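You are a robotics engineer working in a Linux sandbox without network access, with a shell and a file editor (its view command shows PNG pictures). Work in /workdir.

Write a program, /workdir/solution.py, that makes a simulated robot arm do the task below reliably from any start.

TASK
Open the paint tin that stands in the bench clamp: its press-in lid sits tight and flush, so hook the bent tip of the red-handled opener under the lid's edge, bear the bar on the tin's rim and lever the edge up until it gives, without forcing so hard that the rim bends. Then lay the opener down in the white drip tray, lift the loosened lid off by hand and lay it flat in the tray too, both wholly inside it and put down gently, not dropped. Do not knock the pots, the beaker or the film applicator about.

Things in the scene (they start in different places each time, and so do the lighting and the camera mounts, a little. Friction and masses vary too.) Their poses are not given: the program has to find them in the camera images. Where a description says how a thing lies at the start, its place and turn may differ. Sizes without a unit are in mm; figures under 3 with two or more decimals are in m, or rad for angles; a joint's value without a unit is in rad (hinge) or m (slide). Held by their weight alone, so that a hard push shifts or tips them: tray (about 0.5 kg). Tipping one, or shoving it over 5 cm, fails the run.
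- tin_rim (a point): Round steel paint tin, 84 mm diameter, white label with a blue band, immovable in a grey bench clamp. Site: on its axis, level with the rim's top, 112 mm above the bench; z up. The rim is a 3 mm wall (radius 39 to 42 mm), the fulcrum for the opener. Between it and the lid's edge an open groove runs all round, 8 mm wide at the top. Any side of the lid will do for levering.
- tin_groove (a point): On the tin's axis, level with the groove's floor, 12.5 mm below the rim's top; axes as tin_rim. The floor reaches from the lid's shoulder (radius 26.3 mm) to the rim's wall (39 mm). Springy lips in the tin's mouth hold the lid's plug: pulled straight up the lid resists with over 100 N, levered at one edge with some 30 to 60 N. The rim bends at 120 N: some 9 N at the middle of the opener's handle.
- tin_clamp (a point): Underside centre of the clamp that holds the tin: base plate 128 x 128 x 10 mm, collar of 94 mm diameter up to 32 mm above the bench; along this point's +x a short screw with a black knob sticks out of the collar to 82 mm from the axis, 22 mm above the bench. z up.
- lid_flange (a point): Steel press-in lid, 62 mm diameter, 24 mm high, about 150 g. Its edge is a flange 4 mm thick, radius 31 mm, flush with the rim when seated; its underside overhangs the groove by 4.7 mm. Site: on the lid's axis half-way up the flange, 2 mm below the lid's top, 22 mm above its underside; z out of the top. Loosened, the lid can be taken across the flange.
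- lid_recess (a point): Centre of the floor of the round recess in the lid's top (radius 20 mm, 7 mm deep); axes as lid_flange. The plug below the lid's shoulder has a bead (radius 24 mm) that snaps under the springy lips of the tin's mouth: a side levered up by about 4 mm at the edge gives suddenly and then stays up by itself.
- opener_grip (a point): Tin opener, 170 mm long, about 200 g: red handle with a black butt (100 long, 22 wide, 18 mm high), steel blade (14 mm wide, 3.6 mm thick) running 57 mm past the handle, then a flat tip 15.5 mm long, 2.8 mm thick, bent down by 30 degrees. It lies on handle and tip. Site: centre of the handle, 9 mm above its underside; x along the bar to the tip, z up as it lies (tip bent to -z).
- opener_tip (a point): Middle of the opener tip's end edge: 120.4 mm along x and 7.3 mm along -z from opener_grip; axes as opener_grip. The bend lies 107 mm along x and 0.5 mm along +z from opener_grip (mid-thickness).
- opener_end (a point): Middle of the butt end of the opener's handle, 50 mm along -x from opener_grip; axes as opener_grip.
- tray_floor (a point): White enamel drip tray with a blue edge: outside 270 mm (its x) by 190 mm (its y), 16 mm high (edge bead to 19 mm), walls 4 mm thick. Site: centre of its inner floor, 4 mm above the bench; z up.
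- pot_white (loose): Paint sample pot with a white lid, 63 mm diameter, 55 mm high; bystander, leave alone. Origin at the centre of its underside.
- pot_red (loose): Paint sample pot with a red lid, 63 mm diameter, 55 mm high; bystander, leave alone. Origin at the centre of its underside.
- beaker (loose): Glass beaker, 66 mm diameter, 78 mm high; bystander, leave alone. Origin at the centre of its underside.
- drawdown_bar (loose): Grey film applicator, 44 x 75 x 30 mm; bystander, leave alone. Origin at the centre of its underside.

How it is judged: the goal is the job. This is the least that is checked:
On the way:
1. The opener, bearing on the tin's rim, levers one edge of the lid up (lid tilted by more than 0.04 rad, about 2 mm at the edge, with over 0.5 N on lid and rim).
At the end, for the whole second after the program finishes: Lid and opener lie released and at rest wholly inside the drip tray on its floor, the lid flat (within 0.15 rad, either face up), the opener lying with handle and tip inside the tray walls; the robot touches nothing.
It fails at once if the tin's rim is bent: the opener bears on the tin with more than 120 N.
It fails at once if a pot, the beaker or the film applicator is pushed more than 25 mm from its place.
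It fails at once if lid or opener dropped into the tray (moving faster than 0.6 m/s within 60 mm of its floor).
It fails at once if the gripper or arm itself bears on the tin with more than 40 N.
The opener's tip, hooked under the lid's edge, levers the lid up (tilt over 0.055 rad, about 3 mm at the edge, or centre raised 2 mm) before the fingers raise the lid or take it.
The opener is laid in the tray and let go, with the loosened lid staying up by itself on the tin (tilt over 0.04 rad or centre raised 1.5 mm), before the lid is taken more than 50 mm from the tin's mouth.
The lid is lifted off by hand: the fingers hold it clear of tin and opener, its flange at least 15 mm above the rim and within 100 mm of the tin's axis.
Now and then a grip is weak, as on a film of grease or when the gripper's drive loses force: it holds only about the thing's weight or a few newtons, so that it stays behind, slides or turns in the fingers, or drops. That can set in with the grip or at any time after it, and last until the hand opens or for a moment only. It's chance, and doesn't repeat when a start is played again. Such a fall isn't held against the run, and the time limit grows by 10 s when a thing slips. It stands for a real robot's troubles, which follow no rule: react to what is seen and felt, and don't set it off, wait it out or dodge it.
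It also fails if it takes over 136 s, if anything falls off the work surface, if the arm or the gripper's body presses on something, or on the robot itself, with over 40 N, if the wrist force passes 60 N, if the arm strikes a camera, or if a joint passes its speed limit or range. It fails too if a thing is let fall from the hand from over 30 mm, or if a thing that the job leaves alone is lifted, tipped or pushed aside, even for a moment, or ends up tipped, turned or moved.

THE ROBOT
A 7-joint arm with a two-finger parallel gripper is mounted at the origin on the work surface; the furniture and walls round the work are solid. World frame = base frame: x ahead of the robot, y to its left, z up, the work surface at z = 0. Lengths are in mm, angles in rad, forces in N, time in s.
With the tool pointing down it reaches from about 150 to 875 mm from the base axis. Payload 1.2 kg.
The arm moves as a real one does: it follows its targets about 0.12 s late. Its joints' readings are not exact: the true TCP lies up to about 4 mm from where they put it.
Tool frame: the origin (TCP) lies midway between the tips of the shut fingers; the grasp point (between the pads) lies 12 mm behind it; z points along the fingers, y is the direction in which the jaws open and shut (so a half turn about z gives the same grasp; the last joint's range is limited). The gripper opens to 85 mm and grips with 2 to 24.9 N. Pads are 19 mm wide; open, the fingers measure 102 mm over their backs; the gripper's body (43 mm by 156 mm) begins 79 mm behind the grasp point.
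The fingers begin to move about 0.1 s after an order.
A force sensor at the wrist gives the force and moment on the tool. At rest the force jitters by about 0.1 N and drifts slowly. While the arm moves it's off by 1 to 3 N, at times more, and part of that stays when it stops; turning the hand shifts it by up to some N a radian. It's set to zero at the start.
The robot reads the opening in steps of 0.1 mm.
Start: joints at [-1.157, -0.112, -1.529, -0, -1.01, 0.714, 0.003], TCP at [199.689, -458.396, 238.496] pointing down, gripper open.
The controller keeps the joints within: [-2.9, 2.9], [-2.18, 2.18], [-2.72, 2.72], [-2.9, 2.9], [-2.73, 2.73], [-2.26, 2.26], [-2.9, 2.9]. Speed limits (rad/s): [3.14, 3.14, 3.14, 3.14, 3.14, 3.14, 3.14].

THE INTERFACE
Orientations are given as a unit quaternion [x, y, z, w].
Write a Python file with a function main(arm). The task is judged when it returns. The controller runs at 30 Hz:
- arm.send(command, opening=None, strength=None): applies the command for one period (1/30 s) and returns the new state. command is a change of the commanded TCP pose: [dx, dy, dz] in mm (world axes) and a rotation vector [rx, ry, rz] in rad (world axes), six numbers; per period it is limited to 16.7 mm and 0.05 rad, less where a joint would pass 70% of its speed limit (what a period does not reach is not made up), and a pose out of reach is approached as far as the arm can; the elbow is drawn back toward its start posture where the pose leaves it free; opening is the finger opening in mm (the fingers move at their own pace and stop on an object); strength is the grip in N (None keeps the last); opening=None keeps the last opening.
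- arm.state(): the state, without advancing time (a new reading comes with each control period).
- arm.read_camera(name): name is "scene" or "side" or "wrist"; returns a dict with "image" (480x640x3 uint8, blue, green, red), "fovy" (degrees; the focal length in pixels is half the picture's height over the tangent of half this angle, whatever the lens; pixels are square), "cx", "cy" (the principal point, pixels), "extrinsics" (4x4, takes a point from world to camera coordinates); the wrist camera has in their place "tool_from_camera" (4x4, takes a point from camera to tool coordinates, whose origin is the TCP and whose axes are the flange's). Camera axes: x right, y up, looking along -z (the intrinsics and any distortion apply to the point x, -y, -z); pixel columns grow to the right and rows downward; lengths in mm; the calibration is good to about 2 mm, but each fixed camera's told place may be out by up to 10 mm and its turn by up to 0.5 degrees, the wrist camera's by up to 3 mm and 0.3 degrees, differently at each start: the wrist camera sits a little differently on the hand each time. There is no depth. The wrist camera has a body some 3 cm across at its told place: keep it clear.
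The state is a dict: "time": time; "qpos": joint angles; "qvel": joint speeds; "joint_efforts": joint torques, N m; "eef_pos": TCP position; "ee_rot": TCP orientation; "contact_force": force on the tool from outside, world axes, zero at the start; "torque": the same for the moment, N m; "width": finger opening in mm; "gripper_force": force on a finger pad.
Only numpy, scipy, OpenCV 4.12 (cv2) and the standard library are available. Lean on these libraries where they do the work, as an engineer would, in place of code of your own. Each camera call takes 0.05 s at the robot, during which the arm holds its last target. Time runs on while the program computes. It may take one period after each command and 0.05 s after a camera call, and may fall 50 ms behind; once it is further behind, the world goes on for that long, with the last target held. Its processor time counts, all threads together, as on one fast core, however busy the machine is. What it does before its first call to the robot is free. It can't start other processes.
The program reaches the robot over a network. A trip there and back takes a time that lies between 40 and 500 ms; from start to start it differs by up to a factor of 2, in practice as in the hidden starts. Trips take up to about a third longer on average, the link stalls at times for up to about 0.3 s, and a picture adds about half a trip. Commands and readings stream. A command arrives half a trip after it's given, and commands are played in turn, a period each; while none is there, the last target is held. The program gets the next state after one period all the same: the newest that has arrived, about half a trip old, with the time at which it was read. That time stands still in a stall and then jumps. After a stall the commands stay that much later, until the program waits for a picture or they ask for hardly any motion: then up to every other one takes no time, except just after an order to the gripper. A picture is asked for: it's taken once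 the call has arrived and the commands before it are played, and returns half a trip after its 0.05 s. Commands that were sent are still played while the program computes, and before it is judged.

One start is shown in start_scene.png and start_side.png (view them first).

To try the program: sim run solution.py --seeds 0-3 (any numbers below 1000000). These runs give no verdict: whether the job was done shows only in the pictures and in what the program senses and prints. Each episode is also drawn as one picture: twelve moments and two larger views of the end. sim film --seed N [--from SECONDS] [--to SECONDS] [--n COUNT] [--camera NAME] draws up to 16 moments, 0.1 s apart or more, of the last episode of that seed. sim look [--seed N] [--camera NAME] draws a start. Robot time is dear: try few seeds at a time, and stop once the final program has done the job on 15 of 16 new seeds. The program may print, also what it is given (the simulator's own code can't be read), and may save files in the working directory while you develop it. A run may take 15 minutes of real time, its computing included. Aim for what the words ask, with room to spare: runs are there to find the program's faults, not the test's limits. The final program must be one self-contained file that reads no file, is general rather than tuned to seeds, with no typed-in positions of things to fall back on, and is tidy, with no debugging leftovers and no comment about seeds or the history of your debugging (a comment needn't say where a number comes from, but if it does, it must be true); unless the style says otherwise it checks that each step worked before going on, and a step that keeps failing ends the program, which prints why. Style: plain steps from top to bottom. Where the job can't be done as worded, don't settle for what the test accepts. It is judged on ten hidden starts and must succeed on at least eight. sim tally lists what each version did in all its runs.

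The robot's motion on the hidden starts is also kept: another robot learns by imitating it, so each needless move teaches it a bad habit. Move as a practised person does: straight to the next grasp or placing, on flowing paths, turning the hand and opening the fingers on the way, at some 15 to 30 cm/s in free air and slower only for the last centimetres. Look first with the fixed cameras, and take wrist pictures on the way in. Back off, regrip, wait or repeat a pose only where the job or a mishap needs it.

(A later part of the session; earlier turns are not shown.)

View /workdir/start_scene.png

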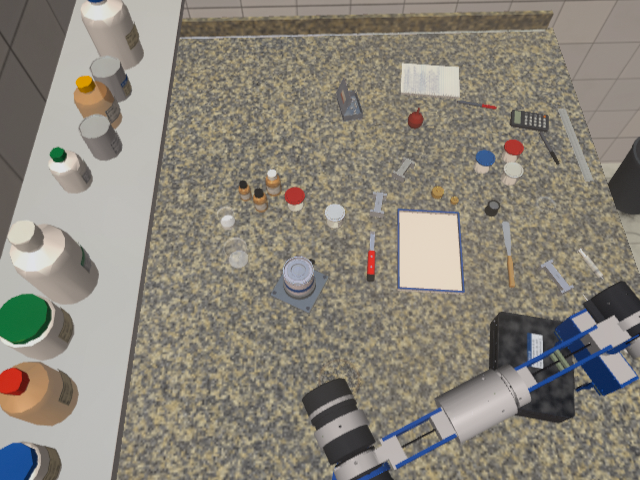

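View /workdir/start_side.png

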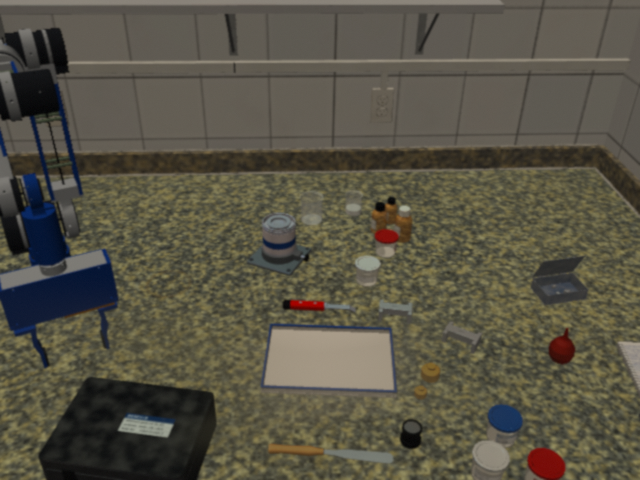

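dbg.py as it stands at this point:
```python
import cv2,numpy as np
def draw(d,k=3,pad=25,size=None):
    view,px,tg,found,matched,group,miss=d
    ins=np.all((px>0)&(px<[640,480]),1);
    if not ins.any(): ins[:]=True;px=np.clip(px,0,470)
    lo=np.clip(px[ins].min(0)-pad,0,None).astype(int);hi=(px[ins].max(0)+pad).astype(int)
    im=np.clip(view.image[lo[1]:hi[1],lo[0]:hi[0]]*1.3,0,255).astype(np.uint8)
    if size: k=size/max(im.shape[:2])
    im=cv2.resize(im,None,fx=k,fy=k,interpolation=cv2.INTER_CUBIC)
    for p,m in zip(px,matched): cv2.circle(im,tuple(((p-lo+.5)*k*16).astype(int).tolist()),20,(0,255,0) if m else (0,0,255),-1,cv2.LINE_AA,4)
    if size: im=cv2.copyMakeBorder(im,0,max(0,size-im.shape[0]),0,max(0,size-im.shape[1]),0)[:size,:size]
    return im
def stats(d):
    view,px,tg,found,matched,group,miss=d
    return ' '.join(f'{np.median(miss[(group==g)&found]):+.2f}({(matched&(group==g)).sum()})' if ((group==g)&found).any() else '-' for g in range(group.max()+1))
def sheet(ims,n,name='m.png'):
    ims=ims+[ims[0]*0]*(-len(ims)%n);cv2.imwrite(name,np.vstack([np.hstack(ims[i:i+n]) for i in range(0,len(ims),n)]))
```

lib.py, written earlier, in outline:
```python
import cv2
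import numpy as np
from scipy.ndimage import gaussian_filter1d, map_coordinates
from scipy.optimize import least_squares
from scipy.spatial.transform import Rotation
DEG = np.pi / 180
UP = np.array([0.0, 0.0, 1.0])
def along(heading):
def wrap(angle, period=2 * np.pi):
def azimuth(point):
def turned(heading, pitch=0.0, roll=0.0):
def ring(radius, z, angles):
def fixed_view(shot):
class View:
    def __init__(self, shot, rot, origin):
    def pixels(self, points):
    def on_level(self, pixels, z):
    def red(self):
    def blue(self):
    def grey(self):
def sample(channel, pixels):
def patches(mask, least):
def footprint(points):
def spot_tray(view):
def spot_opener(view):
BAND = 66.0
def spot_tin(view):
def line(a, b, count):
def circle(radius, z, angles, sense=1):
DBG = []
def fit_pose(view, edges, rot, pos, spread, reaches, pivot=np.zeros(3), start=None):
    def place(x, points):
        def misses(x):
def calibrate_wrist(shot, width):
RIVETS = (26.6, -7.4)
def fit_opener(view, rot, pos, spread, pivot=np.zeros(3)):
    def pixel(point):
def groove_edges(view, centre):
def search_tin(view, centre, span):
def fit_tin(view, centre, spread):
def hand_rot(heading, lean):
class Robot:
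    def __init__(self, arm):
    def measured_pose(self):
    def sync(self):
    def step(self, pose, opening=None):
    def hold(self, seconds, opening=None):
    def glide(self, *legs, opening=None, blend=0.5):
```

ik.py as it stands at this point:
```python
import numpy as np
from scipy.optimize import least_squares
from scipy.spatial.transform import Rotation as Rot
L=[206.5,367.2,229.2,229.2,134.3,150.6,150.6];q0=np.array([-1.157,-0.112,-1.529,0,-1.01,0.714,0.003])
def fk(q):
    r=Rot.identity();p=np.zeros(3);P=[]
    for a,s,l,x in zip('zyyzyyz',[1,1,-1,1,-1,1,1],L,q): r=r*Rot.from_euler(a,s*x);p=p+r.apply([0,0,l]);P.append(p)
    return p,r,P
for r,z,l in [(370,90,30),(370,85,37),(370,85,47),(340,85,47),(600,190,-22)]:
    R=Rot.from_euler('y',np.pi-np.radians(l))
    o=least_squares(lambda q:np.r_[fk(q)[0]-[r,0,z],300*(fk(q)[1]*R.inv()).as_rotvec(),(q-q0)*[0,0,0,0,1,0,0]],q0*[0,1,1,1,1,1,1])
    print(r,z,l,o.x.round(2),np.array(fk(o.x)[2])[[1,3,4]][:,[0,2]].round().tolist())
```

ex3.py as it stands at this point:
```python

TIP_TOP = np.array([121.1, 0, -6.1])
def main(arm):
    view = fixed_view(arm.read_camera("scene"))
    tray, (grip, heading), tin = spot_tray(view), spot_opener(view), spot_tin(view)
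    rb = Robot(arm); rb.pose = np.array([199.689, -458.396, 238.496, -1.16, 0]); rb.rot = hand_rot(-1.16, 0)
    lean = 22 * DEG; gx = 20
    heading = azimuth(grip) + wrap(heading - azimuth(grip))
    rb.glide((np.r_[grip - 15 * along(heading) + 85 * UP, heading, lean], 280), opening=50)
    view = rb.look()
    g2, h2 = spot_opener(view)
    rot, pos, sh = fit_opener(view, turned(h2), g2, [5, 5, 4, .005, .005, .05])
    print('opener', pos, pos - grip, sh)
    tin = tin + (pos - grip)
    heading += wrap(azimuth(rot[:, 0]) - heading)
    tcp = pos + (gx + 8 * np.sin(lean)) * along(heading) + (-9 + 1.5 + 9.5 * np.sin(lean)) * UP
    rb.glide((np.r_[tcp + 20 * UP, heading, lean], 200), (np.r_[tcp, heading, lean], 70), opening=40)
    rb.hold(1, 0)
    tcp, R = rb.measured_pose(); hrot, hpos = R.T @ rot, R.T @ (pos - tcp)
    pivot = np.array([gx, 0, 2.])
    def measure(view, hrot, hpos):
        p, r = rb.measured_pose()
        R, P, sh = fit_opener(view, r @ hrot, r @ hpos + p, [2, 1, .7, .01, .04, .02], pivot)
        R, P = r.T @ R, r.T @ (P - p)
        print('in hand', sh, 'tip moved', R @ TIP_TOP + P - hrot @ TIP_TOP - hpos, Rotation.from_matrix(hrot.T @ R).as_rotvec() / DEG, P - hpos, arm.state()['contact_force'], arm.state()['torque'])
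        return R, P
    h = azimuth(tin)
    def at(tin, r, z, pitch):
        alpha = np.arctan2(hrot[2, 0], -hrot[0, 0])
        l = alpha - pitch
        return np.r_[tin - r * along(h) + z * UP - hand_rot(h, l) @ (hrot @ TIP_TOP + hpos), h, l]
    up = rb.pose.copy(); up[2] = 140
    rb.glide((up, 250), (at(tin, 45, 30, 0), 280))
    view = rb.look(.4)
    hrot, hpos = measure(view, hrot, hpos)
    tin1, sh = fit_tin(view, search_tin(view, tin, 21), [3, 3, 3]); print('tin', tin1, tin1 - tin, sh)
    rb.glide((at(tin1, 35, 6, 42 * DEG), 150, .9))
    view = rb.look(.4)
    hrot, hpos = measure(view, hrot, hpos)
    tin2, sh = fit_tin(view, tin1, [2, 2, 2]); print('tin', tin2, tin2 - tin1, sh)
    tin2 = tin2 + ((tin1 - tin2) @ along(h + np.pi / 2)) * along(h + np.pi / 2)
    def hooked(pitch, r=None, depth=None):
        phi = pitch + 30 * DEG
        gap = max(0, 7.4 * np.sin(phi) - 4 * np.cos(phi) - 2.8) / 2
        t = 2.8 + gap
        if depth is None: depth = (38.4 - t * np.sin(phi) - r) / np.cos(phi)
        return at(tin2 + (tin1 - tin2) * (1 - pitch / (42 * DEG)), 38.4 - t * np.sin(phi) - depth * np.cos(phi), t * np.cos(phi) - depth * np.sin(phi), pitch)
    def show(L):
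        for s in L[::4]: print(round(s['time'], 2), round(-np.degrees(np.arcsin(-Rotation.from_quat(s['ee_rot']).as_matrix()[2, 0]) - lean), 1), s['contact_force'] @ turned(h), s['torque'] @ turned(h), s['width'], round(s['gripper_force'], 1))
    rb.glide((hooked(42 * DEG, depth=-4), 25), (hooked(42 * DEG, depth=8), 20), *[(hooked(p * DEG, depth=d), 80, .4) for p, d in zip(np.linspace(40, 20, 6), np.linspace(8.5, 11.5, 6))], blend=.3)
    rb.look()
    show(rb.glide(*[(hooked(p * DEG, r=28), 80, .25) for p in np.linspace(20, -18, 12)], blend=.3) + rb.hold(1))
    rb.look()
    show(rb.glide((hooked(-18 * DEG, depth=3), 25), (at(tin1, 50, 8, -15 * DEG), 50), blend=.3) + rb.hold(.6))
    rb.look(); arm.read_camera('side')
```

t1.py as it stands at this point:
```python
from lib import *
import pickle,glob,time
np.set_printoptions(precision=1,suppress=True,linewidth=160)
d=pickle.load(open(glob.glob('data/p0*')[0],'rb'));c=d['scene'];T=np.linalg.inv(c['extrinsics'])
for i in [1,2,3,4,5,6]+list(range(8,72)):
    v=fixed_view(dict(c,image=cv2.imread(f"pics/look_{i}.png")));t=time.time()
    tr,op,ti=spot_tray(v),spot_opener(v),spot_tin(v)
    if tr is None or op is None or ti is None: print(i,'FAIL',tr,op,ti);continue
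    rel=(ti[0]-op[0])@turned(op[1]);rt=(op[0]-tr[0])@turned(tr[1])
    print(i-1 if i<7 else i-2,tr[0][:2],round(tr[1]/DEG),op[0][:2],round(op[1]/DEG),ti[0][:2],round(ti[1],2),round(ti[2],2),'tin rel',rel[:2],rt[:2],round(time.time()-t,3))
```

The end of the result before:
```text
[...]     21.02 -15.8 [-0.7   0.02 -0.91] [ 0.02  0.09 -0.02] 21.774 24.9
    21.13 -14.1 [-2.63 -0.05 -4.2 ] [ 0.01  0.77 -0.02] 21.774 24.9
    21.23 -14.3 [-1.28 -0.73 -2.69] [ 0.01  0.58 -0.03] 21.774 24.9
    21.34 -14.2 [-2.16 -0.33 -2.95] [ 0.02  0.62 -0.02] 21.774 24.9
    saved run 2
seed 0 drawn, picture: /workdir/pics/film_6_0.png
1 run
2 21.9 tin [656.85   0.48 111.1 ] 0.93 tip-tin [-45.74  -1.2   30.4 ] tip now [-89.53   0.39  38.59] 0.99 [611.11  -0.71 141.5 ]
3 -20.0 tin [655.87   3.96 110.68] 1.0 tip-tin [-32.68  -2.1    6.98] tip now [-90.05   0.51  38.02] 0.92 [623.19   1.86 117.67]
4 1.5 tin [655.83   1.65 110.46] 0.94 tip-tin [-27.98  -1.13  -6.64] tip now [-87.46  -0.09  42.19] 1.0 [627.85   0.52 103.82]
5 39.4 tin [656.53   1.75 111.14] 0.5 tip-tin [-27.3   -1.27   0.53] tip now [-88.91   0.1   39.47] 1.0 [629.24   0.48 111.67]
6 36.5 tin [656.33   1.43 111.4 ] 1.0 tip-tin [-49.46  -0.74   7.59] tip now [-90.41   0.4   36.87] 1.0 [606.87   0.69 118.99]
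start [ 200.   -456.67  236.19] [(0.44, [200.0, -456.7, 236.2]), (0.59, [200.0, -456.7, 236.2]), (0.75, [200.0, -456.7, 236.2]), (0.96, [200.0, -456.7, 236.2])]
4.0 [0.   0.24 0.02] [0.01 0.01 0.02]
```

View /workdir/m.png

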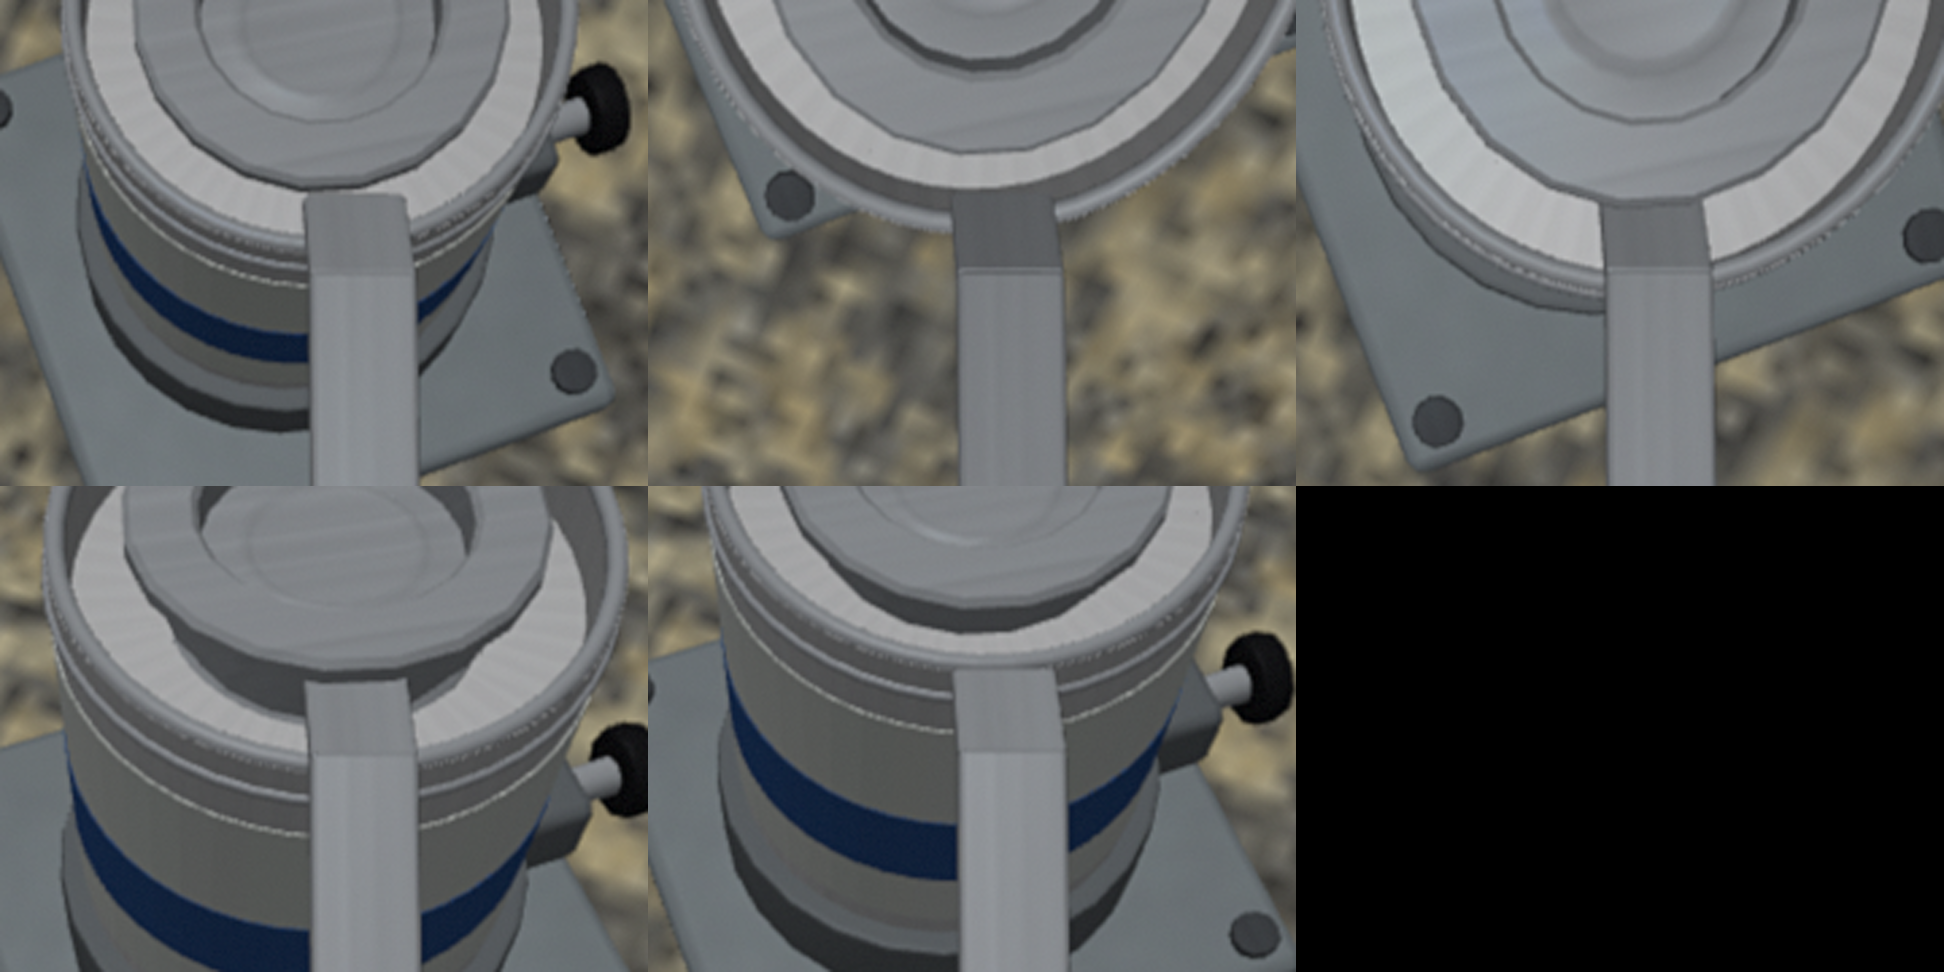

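```bash
cd /workdir; python3 - <<'E'
s=open('ex3.py').read()
a=s.index("    rb.look()\n    show(rb.glide(*[(hooked(p * DEG, r=28)")
s=s[:a]+'''    rb.glide(*[(hooked(p * DEG, r=28.3), 80, .35) for p in np.linspace(20, -14, 12)], blend=.3)
    for a, b in [(-14, -20), (-20, -25), (-25, -30), (-30, -34)]:
        rb.look(.1)
        show(rb.glide(*[(hooked(p * DEG, r=28.3), 80, .15) for p in np.linspace(a, b, 3)], blend=.3) + rb.hold(.7))
    rb.look()
    show(rb.glide((hooked(-28 * DEG, depth=3), 25, .2), (at(tin1, 50, 8, -15 * DEG), 50, .4), blend=.3) + rb.hold(.6))
    rb.look(); arm.read_camera('side')
'''
s=s.replace("gap = max(0, 7.4 * np.sin(phi) - 4 * np.cos(phi) - 2.8) / 2","gap = max(0, 7.4 * np.sin(phi) - 4 * np.cos(phi) - 2.8) / 2 + max(0, -3.4 * np.sin(phi))")
open('ex3.py','w').write(s)
E
cat lib.py ex3.py wrap.py > dev.py; sim run dev.py --seeds 0; python3 t4.py 3 | head -8; python3 - <<'E'
import pickle,cv2,numpy as np
from dbg import *
log,pics,D=pickle.load(open('data/run3.pkl','rb'))
sheet([cv2.resize(p[1]['image'][:180,240:480],None,fx=2.7,fy=2.7,interpolation=cv2.INTER_CUBIC) for p in pics[4:] if p[0]=='wrist'],3)
E
```

View /workdir/m.png

```text
seed 0: ran (31.5 s, 0.12 s of it while the program computed)
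  peaks (forces smoothed over 0.04 s; joint_speed as a share of its limit): {'wrist_N': 3.6, 'joint_speed': 0.47}
  printed:
    opener [486.72  18.02   8.53] [11.3  -0.05 -0.47] 1.0
    in hand 1.0 tip moved [4.71 0.49 5.93] [0.09 3.49 0.24] [ 1.4  -0.02 -0.67] [-1.89 -1.19 -2.89] [-0.17  0.39 -0.03]
    tin [602.68 261.35 110.99] [-0.91  1.53 -0.54] 0.9411764705882353
    in hand 0.9722222222222222 tip moved [-0.1  -0.    0.11] [ 0.03 -0.22  0.02] [ 0.12 -0.05  0.52] [-1.92 -1.49 -2.24] [ 0.06 -0.16 -0.01]
    tin [600.27 264.02 110.4 ] [-2.41  2.68 -0.59] 1.0
    16.68 -17.1 [-2.71  0.06 -1.41] [0.04 0.35 0.01] 21.774 24.9
    16.88 -17.1 [-2.52 -0.04 -1.59] [ 0.03  0.42 -0.  ] 21.774 24.9
    17.0 -17.2 [-2.77 -0.25 -1.57] [ 0.02  0.45 -0.01] 21.774 24.9
    17.09 -17.2 [-2.64 -0.28 -1.64] [ 0.02  0.48 -0.01] 21.774 24.9
    17.25 -17.2 [-2.95 -0.01 -1.92] [ 0.02  0.53 -0.01] 21.774 24.9
    17.39 -17.6 [-2.56 -0.56 -1.68] [ 0.02  0.48 -0.01] 21.774 24.9
    17.53 -18.6 [-2.46  0.15 -2.56] [0.07 0.48 0.07] 21.774 24.9
    17.66 -19.7 [-2.39  1.02 -2.02] [0.13 0.49 0.17] 21.774 24.9
    17.76 -20.5 [-2.31  1.12 -2.07] [0.16 0.48 0.23] 21.774 24.9
    17.94 -22.1 [-1.81  0.92 -1.86] [0.13 0.49 0.21] 21.774 24.9
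    18.08 -23.0 [-1.47  0.68 -2.17] [0.13 0.46 0.19] 21.774 24.9
    18.18 -23.2 [-1.51  0.55 -2.2 ] [0.11 0.49 0.18] 21.774 24.9
    18.29 -23.2 [-1.77  0.56 -2.1 ] [0.11 0.51 0.17] 21.774 24.9
    19.12 -23.3 [-2.2   0.21 -2.08] [0.08 0.59 0.1 ] 21.774 24.9
    19.24 -23.3 [-2.42  0.33 -2.14] [0.07 0.59 0.09] 21.774 24.9
    19.35 -23.3 [-2.35  0.16 -2.2 ] [0.07 0.59 0.09] 21.774 24.9
    19.47 -23.3 [-2.6   0.15 -2.13] [0.07 0.59 0.09] 21.774 24.9
    19.59 -23.3 [-2.29  0.16 -2.28] [0.06 0.58 0.08] 21.774 24.9
    19.78 -23.9 [-2.16 -0.05 -2.03] [0.05 0.6  0.04] 21.774 24.9
    19.88 -24.7 [-2.9   0.07 -2.15] [0.05 0.58 0.05] 21.774 24.9
    20.05 -26.1 [-3.07 -0.1  -2.23] [0.05 0.58 0.04] 21.774 24.9
    20.18 -27.2 [-2.94 -0.17 -1.81] [0.04 0.56 0.02] 21.774 24.9
    20.24 -27.7 [-3.19 -0.13 -1.77] [0.04 0.55 0.01] 21.774 24.9
    20.36 -28.1 [-3.2  -0.07 -1.82] [0.03 0.55 0.  ] 21.774 24.9
    20.55 -28.3 [-3.12 -0.41 -2.04] [ 0.02  0.58 -0.01] 21.774 24.9
    21.39 -28.3 [-2.74 -0.49 -1.95] [ 0.01  0.58 -0.02] 21.774 24.9
    21.58 -28.3 [-2.74 -0.41 -2.23] [ 0.02  0.58 -0.02] 21.774 24.9
    21.68 -28.3 [-2.53 -0.44 -2.23] [ 0.01  0.57 -0.03] 21.774 24.9
    21.85 -28.3 [-2.45 -0.48 -1.87] [ 0.01  0.56 -0.02] 21.774 24.9
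    21.98 -28.3 [-2.64 -0.29 -1.79] [ 0.02  0.55 -0.02] 21.774 24.9
    22.14 -29.0 [-2.49 -0.33 -1.75] [ 0.02  0.55 -0.02] 21.774 24.9
    22.15 -29.0 [-2.95 -0.11 -2.04] [ 0.01  0.54 -0.02] 21.774 24.9
    22.33 -30.6 [-2.78 -0.13 -1.32] [ 0.02  0.51 -0.02] 21.774 24.9
    22.52 -31.9 [-3.26 -0.24 -1.29] [ 0.02  0.45 -0.02] 21.774 24.9
    22.68 -32.4 [-4.07 -0.73 -1.36] [ 0.02  0.51 -0.02] 21.774 24.9
    22.76 -32.9 [-4.05 -0.1  -0.93] [ 0.02  0.46 -0.01] 21.774 24.9
    22.93 -33.2 [-3.64 -0.13 -0.84] [ 0.02  0.47 -0.02] 21.774 24.9
    23.76 -33.3 [-3.99 -0.41 -1.12] [ 0.02  0.49 -0.02] 21.774 24.9
    23.88 -33.3 [-4.07 -0.22 -1.23] [ 0.02  0.5  -0.03] 21.774 24.9
    23.98 -33.3 [-4.28 -0.39 -1.13] [ 0.01  0.5  -0.03] 21.774 24.9
    24.06 -33.3 [-4.18 -0.41 -1.21] [ 0.01  0.5  -0.03] 21.774 24.9
    24.28 -33.3 [-4.1  -0.2  -1.11] [ 0.02  0.54 -0.01] 21.774 24.9
    24.43 -33.6 [-4.11 -0.62 -1.04] [ 0.01  0.5  -0.03] 21.774 24.9
    24.5 -33.6 [-4.44 -0.51 -1.12] [ 0.02  0.5  -0.02] 21.774 24.9
    24.68 -34.5 [-4.95  0.17 -0.95] [0.02 0.53 0.  ] 21.774 24.9
    24.77 -35.1 [-5.4  -0.15 -1.19] [0.03 0.52 0.02] 21.774 24.9
    24.96 -36.7 [-5.01 -0.31 -1.04] [ 0.01  0.44 -0.11] 21.774 24.9
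    25.08 -37.2 [-4.76 -0.18 -1.31] [ 0.02  0.46 -0.02] 21.774 24.9
    26.15 -37.3 [-5.32 -0.43 -1.06] [ 0.02  0.51 -0.01] 21.774 24.9
    26.3 -37.3 [-5.08 -0.31 -1.25] [ 0.02  0.51 -0.01] 21.774 24.9
    26.38 -37.3 [-5.   -0.35 -0.98] [ 0.02  0.52 -0.01] 21.774 24.9
    26.52 -37.3 [-5.18 -0.18 -0.94] [ 0.02  0.52 -0.01] 21.774 24.9
    26.71 -37.2 [-3.52 -0.3  -0.61] [0.03 0.2  0.  ] 21.774 24.9
    26.84 -36.4 [-2.37 -0.17 -0.69] [ 0.03  0.23 -0.02] 21.774 24.9
    26.92 -35.7 [-1.2  -0.14 -1.32] [ 0.02  0.29 -0.01] 21.774 24.9
    26.92 -35.7 [-1.2  -0.14 -1.32] [ 0.02  0.29 -0.01] 21.774 24.9
    27.24 -32.5 [-1.25  0.11 -1.48] [0.03 0.39 0.  ] 21.774 24.9
    27.36 -32.1 [-1.24 -0.24 -1.58] [ 0.03  0.27 -0.05] 21.774 24.9
    27.5 -30.7 [-1.02  0.14 -1.14] [ 0.02  0.32 -0.01] 21.774 24.9
    27.65 -27.9 [-1.74 -0.4  -1.82] [ 0.02  0.41 -0.02] 21.774 24.9
    27.77 -25.6 [-1.48 -0.05 -2.1 ] [ 0.01  0.51 -0.03] 21.774 24.9
    27.87 -23.7 [-2.13 -0.71 -2.55] [ 0.02  0.57 -0.02] 21.774 24.9
    28.0 -20.9 [-1.92 -0.32 -3.35] [ 0.01  0.74 -0.02] 21.774 24.9
    28.16 -18.7 [-1.79 -0.38 -3.32] [ 0.01  0.68 -0.02] 21.774 24.9
    saved run 3
seed 0 drawn, picture: /workdir/pics/film_7_0.png
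1 run
2 21.9 tin [656.88  -0.23 111.05] 0.94 tip-tin [-47.23  -1.17  23.25] tip now [-85.47   0.48  44.73] 1.0 [609.65  -1.39 134.3 ]
3 -16.4 tin [655.83   3.2  110.61] 1.0 tip-tin [-33.37  -1.82   6.5 ] tip now [-85.57   0.48  44.84] 0.97 [622.46   1.38 117.12]
4 39.1 tin [657.07   0.96 111.41] 0.51 tip-tin [-28.93  -0.79  -0.96] tip now [-85.8    0.39  44.04] 1.0 [628.14   0.17 110.45]
5 45.3 tin [657.12   1.08 111.03] 0.58 tip-tin [-28.03  -1.34   1.2 ] tip now [-84.66   0.32  45.85] 1.0 [629.1   -0.25 112.23]
6 50.3 tin [657.15   1.2  111.12] 0.43 tip-tin [-27.78  -1.41   2.34] tip now [-85.23   0.3   44.93] 1.0 [629.37  -0.21 113.46]
7 55.3 tin [657.68   1.33 111.03] 0.41 tip-tin [-28.26  -1.47   3.19] tip now [-85.79   0.36  44.01] 1.0 [629.43  -0.14 114.22]
8 59.3 tin [658.09   0.87 110.16] 0.4 tip-tin [-28.57  -0.87   5.06] tip now [-86.13   0.36  43.43] 1.0 [629.52  -0.   115.22]
9 40.3 tin [656.83   1.07 110.25] 0.55 tip-tin [-49.81  -1.14   9.03] tip now [-86.59   0.7   42.81] 0.97 [607.02  -0.07 119.28]
```

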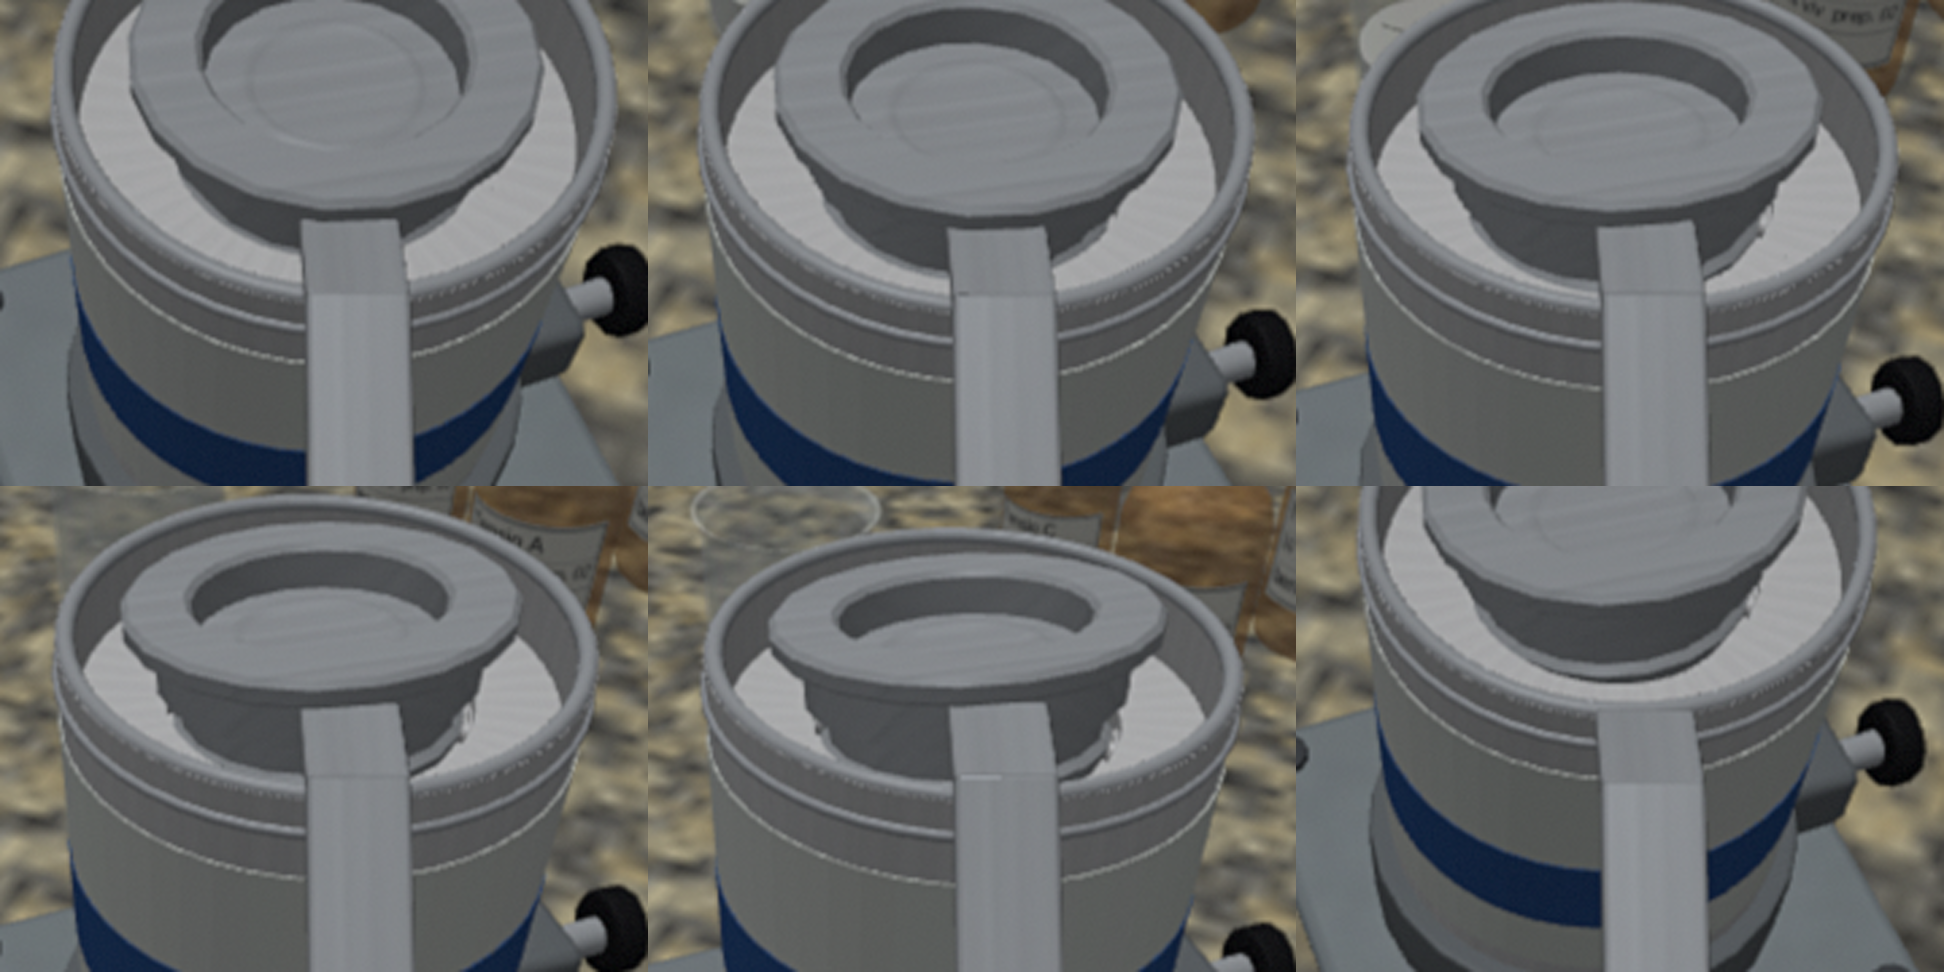

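```bash
cd /workdir; cat >> lib.py <<'E'


def fit_lid(view, tin, heading):
    grey = view.grey()
    facing = azimuth(view.origin - tin) - heading
    near, far = facing + np.linspace(-1.3, 1.3, 40), facing + np.pi + np.linspace(-1.1, 1.1, 20)
    edges = [(grey, *circle(30.6, -0.7, near)), (grey, *circle(19.9, -0.7, far, -1)), (grey, *circle(19.8, -7, far))]
    fits = [fit_pose(view, edges, turned(heading, lift / 62), tin + lift / 2 * UP + lift / 5 * along(heading), [0.7, 0.7, 1, 0.04, 0.04, 1e-6], (4, 3, 2))+(DBG[-1],) for lift in (0, 3, 6, 9)]
    return max(fits, key=lambda fit: fit[2])
E
cat > t5.py <<'E'
from lib import *
from dbg import *
import pickle,time,sys
np.set_printoptions(precision=2,suppress=True,linewidth=160)
ims=[]
for run,idx in((2,(2,5,6)),(3,(2,4,5,6,7,8,9)),(1,(8,9))):
  log,pics,D=pickle.load(open(f'data/run{run}.pkl','rb'))
  r,o,sh=calibrate_wrist(pics[1][1],pics[1][2]['width'])
  def wv(i):
    n,c,s=pics[i];R=Rotation.from_quat(s['ee_rot']).as_matrix();return View(c,R@r,R@o+s['eef_pos'])
  tin=np.array([602,262.5,111.]);h=azimuth(tin);H=turned(h)
  for i in idx:
    v=wv(i);c=fit_pose(v,groove_edges(v,tin)[:2],np.eye(3),tin,[1,2,1,.003,.003,1e-6],(6,3,2));s=c[2];c=c[1]
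    r_,p_,sh,d=fit_lid(v,c,h);ims.append(draw(d,size=480));print(run,i,c@H,round(s,2),(p_-c)@H,Rotation.from_matrix(H.T@r_).as_rotvec(degrees=True),round(sh,2),'edge',(r_@[-31,0,0]+p_-c)@H,stats(d))
sheet(ims,4)
E
python3 t5.py
```

View /workdir/m.png

```text
2 2 [656.88  -1.39 110.84] 0.86 [ 0.2  -0.05 -0.28] [-0.14 -1.75 -0.  ] 0.72 edge [-30.78  -0.05  -1.22] -0.15(29) - -
2 5 [656.17  -0.24 111.13] 0.9 [1.33 0.03 1.86] [0.66 4.6  0.  ] 0.93 edge [-29.57   0.01   4.34] -0.13(37) - -0.03(4)
2 6 [656.48  -0.54 111.02] 1.0 [-0.13  0.16 -0.35] [ 0.42 -0.65 -0.  ] 0.89 edge [-31.12   0.16  -0.7 ] -0.04(33) - -
3 2 [656.89  -1.32 110.87] 0.9 [0.11 0.44 0.45] [-0.34 -1.19  0.01] 0.7 edge [-30.88   0.44  -0.2 ] -0.27(28) - -
3 4 [656.53  -0.22 111.42] 0.91 [ 1.23 -0.01  1.47] [0.73 3.74 0.  ] 0.94 edge [-29.7   -0.02   3.5 ] -0.13(37) +0.27(2) +0.02(11)
3 5 [656.31  -0.12 111.25] 0.89 [1.37 0.01 2.  ] [0.67 4.99 0.  ] 0.96 edge [-29.51  -0.     4.7 ] -0.14(37) +0.34(16) +0.16(20)
3 6 [656.51  -0.21 111.05] 0.98 [1.58 1.06 3.14] [-1.99  6.37  0.05] 0.96 edge [-29.23   1.09   6.58] -0.07(37) +0.32(20) +0.31(20)
3 7 [656.65  -0.12 111.07] 0.93 [1.59 1.21 3.72] [-2.44  7.7   0.12] 0.98 edge [-29.13   1.24   7.87] -0.03(38) +0.27(20) +0.31(20)
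3 8 [656.84   0.05 110.96] 0.81 [1.61 1.31 4.29] [-2.97  9.    0.14] 1.0 edge [-29.01   1.36   9.14] -0.01(40) +0.32(20) +0.37(20)
3 9 [656.01  -0.29 110.42] 1.0 [1.84 1.06 3.84] [-3.47  8.57  0.17] 0.92 edge [-28.82   1.11   8.46] -0.05(37) - -
1 8 [656.23  -0.33 111.17] 0.9 [ 1.26 -0.19  1.31] [0.99 3.54 0.  ] 0.91 edge [-29.69  -0.2    3.22] -0.11(36) - -0.06(6)
1 9 [656.34  -0.22 111.37] 0.89 [ 1.24 -0.19  2.09] [ 1.16  4.9  -0.03] 0.94 edge [-29.65  -0.21   4.74] -0.10(36) +0.20(7) +0.03(20)
```

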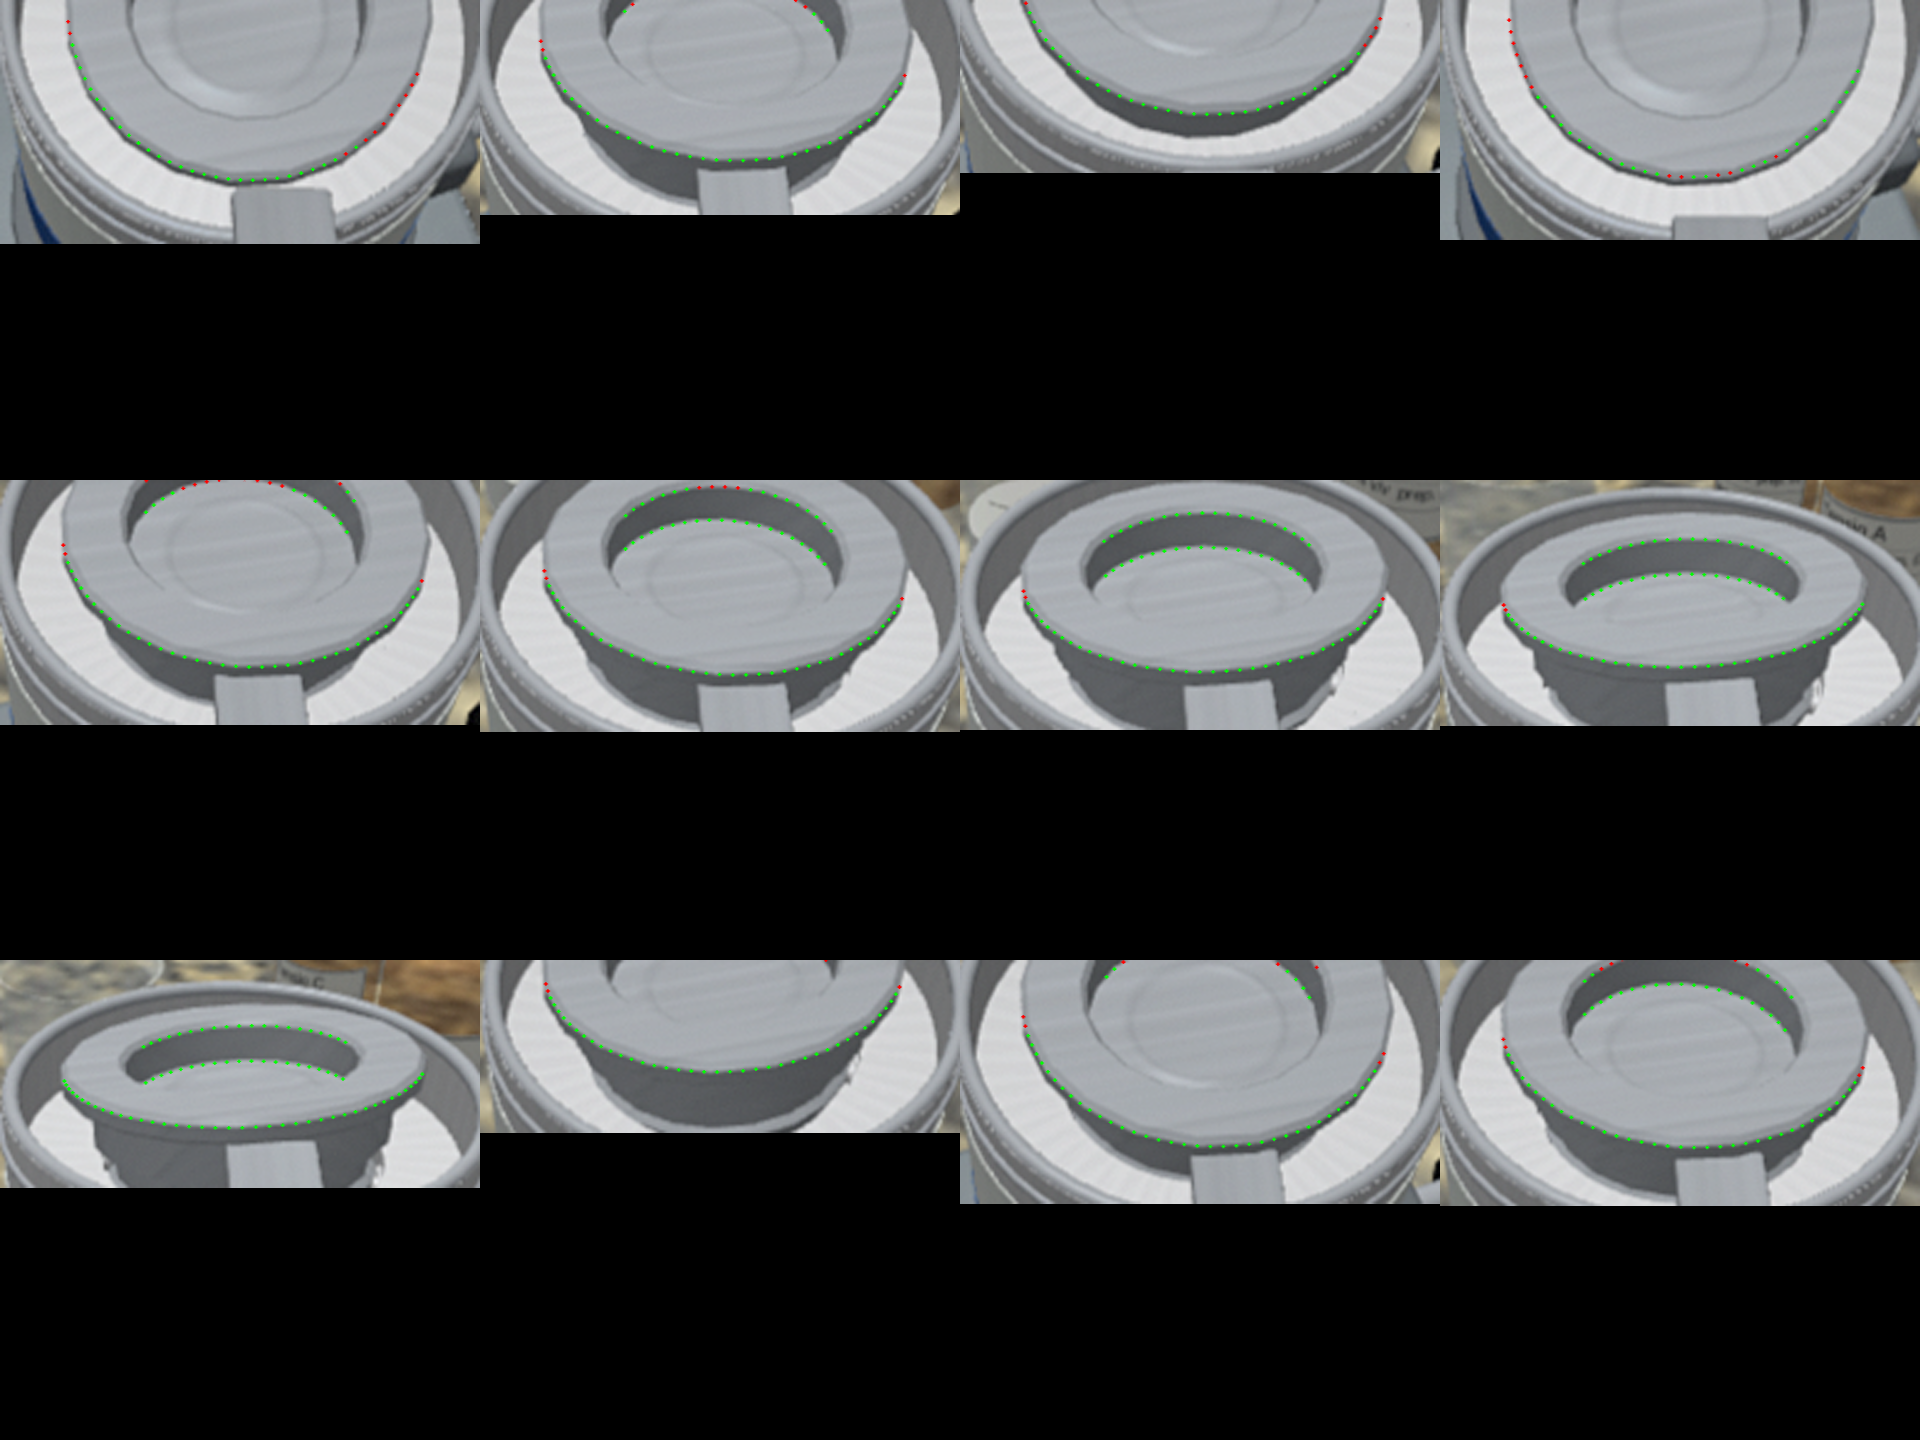

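```bash
cd /workdir; for s in $(seq 70 169); do sim look --seed $s >/dev/null; done; cat > t1.py <<'E'
from lib import *
import pickle,glob
np.set_printoptions(precision=0,suppress=True,linewidth=160)
d=pickle.load(open(glob.glob('data/p0*')[0],'rb'));c=d['scene'];rs=[]
for i in [1,2,3,4,5,6]+list(range(8,172)):
    v=fixed_view(dict(c,image=cv2.imread(f'pics/look_{i}.png')));seed=i-1 if i<7 else i-2
    tr,op,ti=spot_tray(v),spot_opener(v),spot_tin(v)
    if tr is None or op is None or ti is None: print(seed,'FAIL',tr,op,ti);continue
    rel=(ti-op[0])@turned(op[1]);r=np.hypot(*ti[:2]);rs.append(r)
    cl=np.hypot(max(0,abs(rel[0]-3)-24),max(0,abs(rel[1])-78))-42
    if cl<15 or r<505 or r>690: print(seed,'clear',round(cl),rel[:2],'r',round(r),'q7',round(wrap(azimuth(op[0])-op[1])/DEG))
print(np.percentile(rs,[0,10,25,50,75,100]))
E
python3 t1.py; cat >> ik.py <<'E'
import pickle
log=pickle.load(open('data/run3.pkl','rb'))[0]
print('--')
def ik(p,R):
    o=least_squares(lambda q:np.r_[fk(q)[0]-p,300*(fk(q)[1]*R.inv()).as_rotvec(),(q-q0)*[0,1,1,0,1,1,0]],q0*[0,1,1,1,1,1,1]);return o.x
for l in log[300::70]:
    s=l[0];print(s['qpos'].round(2),ik(s['eef_pos'],Rot.from_quat(s['ee_rot'])).round(2))
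for r,psi in[(590,0),(560,0),(540,0),(540,15),(500,20),(500,30),(480,30)]:
    u=np.array([np.cos(np.radians(psi)),np.sin(np.radians(psi)),0]);q=ik(np.array([r,0,66])-110*u,Rot.from_euler('ZY',[psi,180-44],degrees=True));P=np.array(fk(q)[2])
    print(r,psi,q.round(2),P[1].round(),P[3].round(),np.hypot(*P[4,:2]).round())
E
python3 ik.py | sed -n '/--/,$p'
```

```text
11 clear 101 [ 159. -135.] r 691 q7 -78
48 clear 84 [-147.  -59.] r 494 q7 92
49 clear -3 [-48. 106.] r 555 q7 68
59 clear 104 [-167.   52.] r 495 q7 92
61 clear 216 [ 242. -221.] r 503 q7 -154
89 clear 147 [-66. 262.] r 497 q7 -9
92 clear 115 [-178.  -22.] r 698 q7 108
93 clear 7 [  20. -127.] r 523 q7 154
102 clear 20 [ -14. -140.] r 454 q7 121
103 clear 12 [ 26. 132.] r 638 q7 107
109 FAIL None (array([459.,  86.,   9.]), np.float64(-0.9951753655582386)) [674.  91. 112.]
113 clear 120 [-182.   89.] r 456 q7 62
122 clear 0 [ 12. 120.] r 665 q7 53
124 clear 68 [ 100. -160.] r 696 q7 -128
127 clear 102 [-33. 221.] r 437 q7 -25
134 clear 9 [  27. -129.] r 590 q7 -140
141 clear 38 [-12. 158.] r 700 q7 116
148 clear 74 [-137.   73.] r 712 q7 150
149 clear 194 [263.  32.] r 459 q7 -99
152 clear 90 [  31. -210.] r 463 q7 148
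154 clear 19 [ -52. -130.] r 486 q7 89
162 clear 18 [ -55. -127.] r 424 q7 77
[424. 521. 553. 598. 646. 712.]
--
[ 0.42  0.28 -1.25  0.   -0.97  0.93  0.  ] [ 0.41  0.27 -1.25  0.   -0.97  0.94  0.  ]
[ 0.41 -0.11 -1.75 -0.   -0.89  0.48  0.01] [ 0.41 -0.11 -1.75 -0.   -0.89  0.48  0.  ]
[ 0.42 -0.56 -2.35 -0.01 -0.7  -0.08  0.02] [ 0.41 -0.56 -2.35 -0.01 -0.69 -0.07  0.01]
[ 0.42 -0.62 -2.48 -0.04 -0.62 -0.22  0.04] [ 0.41 -0.62 -2.48 -0.02 -0.62 -0.21  0.02]
[ 0.44 -0.64 -2.56 -0.12 -0.54 -0.28  0.14] [ 0.43 -0.64 -2.55 -0.06 -0.56 -0.3   0.07]
[ 0.45 -0.63 -2.52 -0.11 -0.67 -0.37  0.13] [ 0.42 -0.66 -2.55 -0.03 -0.59 -0.28  0.04]
590 0 [-0.   -0.79 -2.52  0.   -0.79 -0.15 -0.  ] [-260.    0.  466.] [193.  -0. 392.] 271.0
560 0 [-0.   -0.92 -2.57  0.   -0.9  -0.17 -0.  ] [-292.    0.  430.] [165.  -0. 394.] 241.0
540 0 [ 0.   -1.01 -2.59 -0.   -0.98 -0.2   0.  ] [-310.   -0.  403.] [148.   0. 396.] 221.0
540 15 [-0.65 -0.84 -2.57  0.71 -1.02 -0.01 -1.17] [-218.  166.  451.] [ 142. -108.  380.] 246.0
500 20 [-0.89 -0.88 -2.59  0.77 -1.17  0.06 -1.42] [-178.  218.  442.] [ 109. -133.  378.] 228.0
500 30 [-0.93 -0.64 -2.48  0.8  -1.08  0.22 -1.68] [-130.  177.  501.] [ 132. -179.  379.] 275.0
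480 30 [-1.01 -0.69 -2.5   0.79 -1.15  0.22 -1.71] [-125.  198.  489.] [ 113. -178.  380.] 259.0
```

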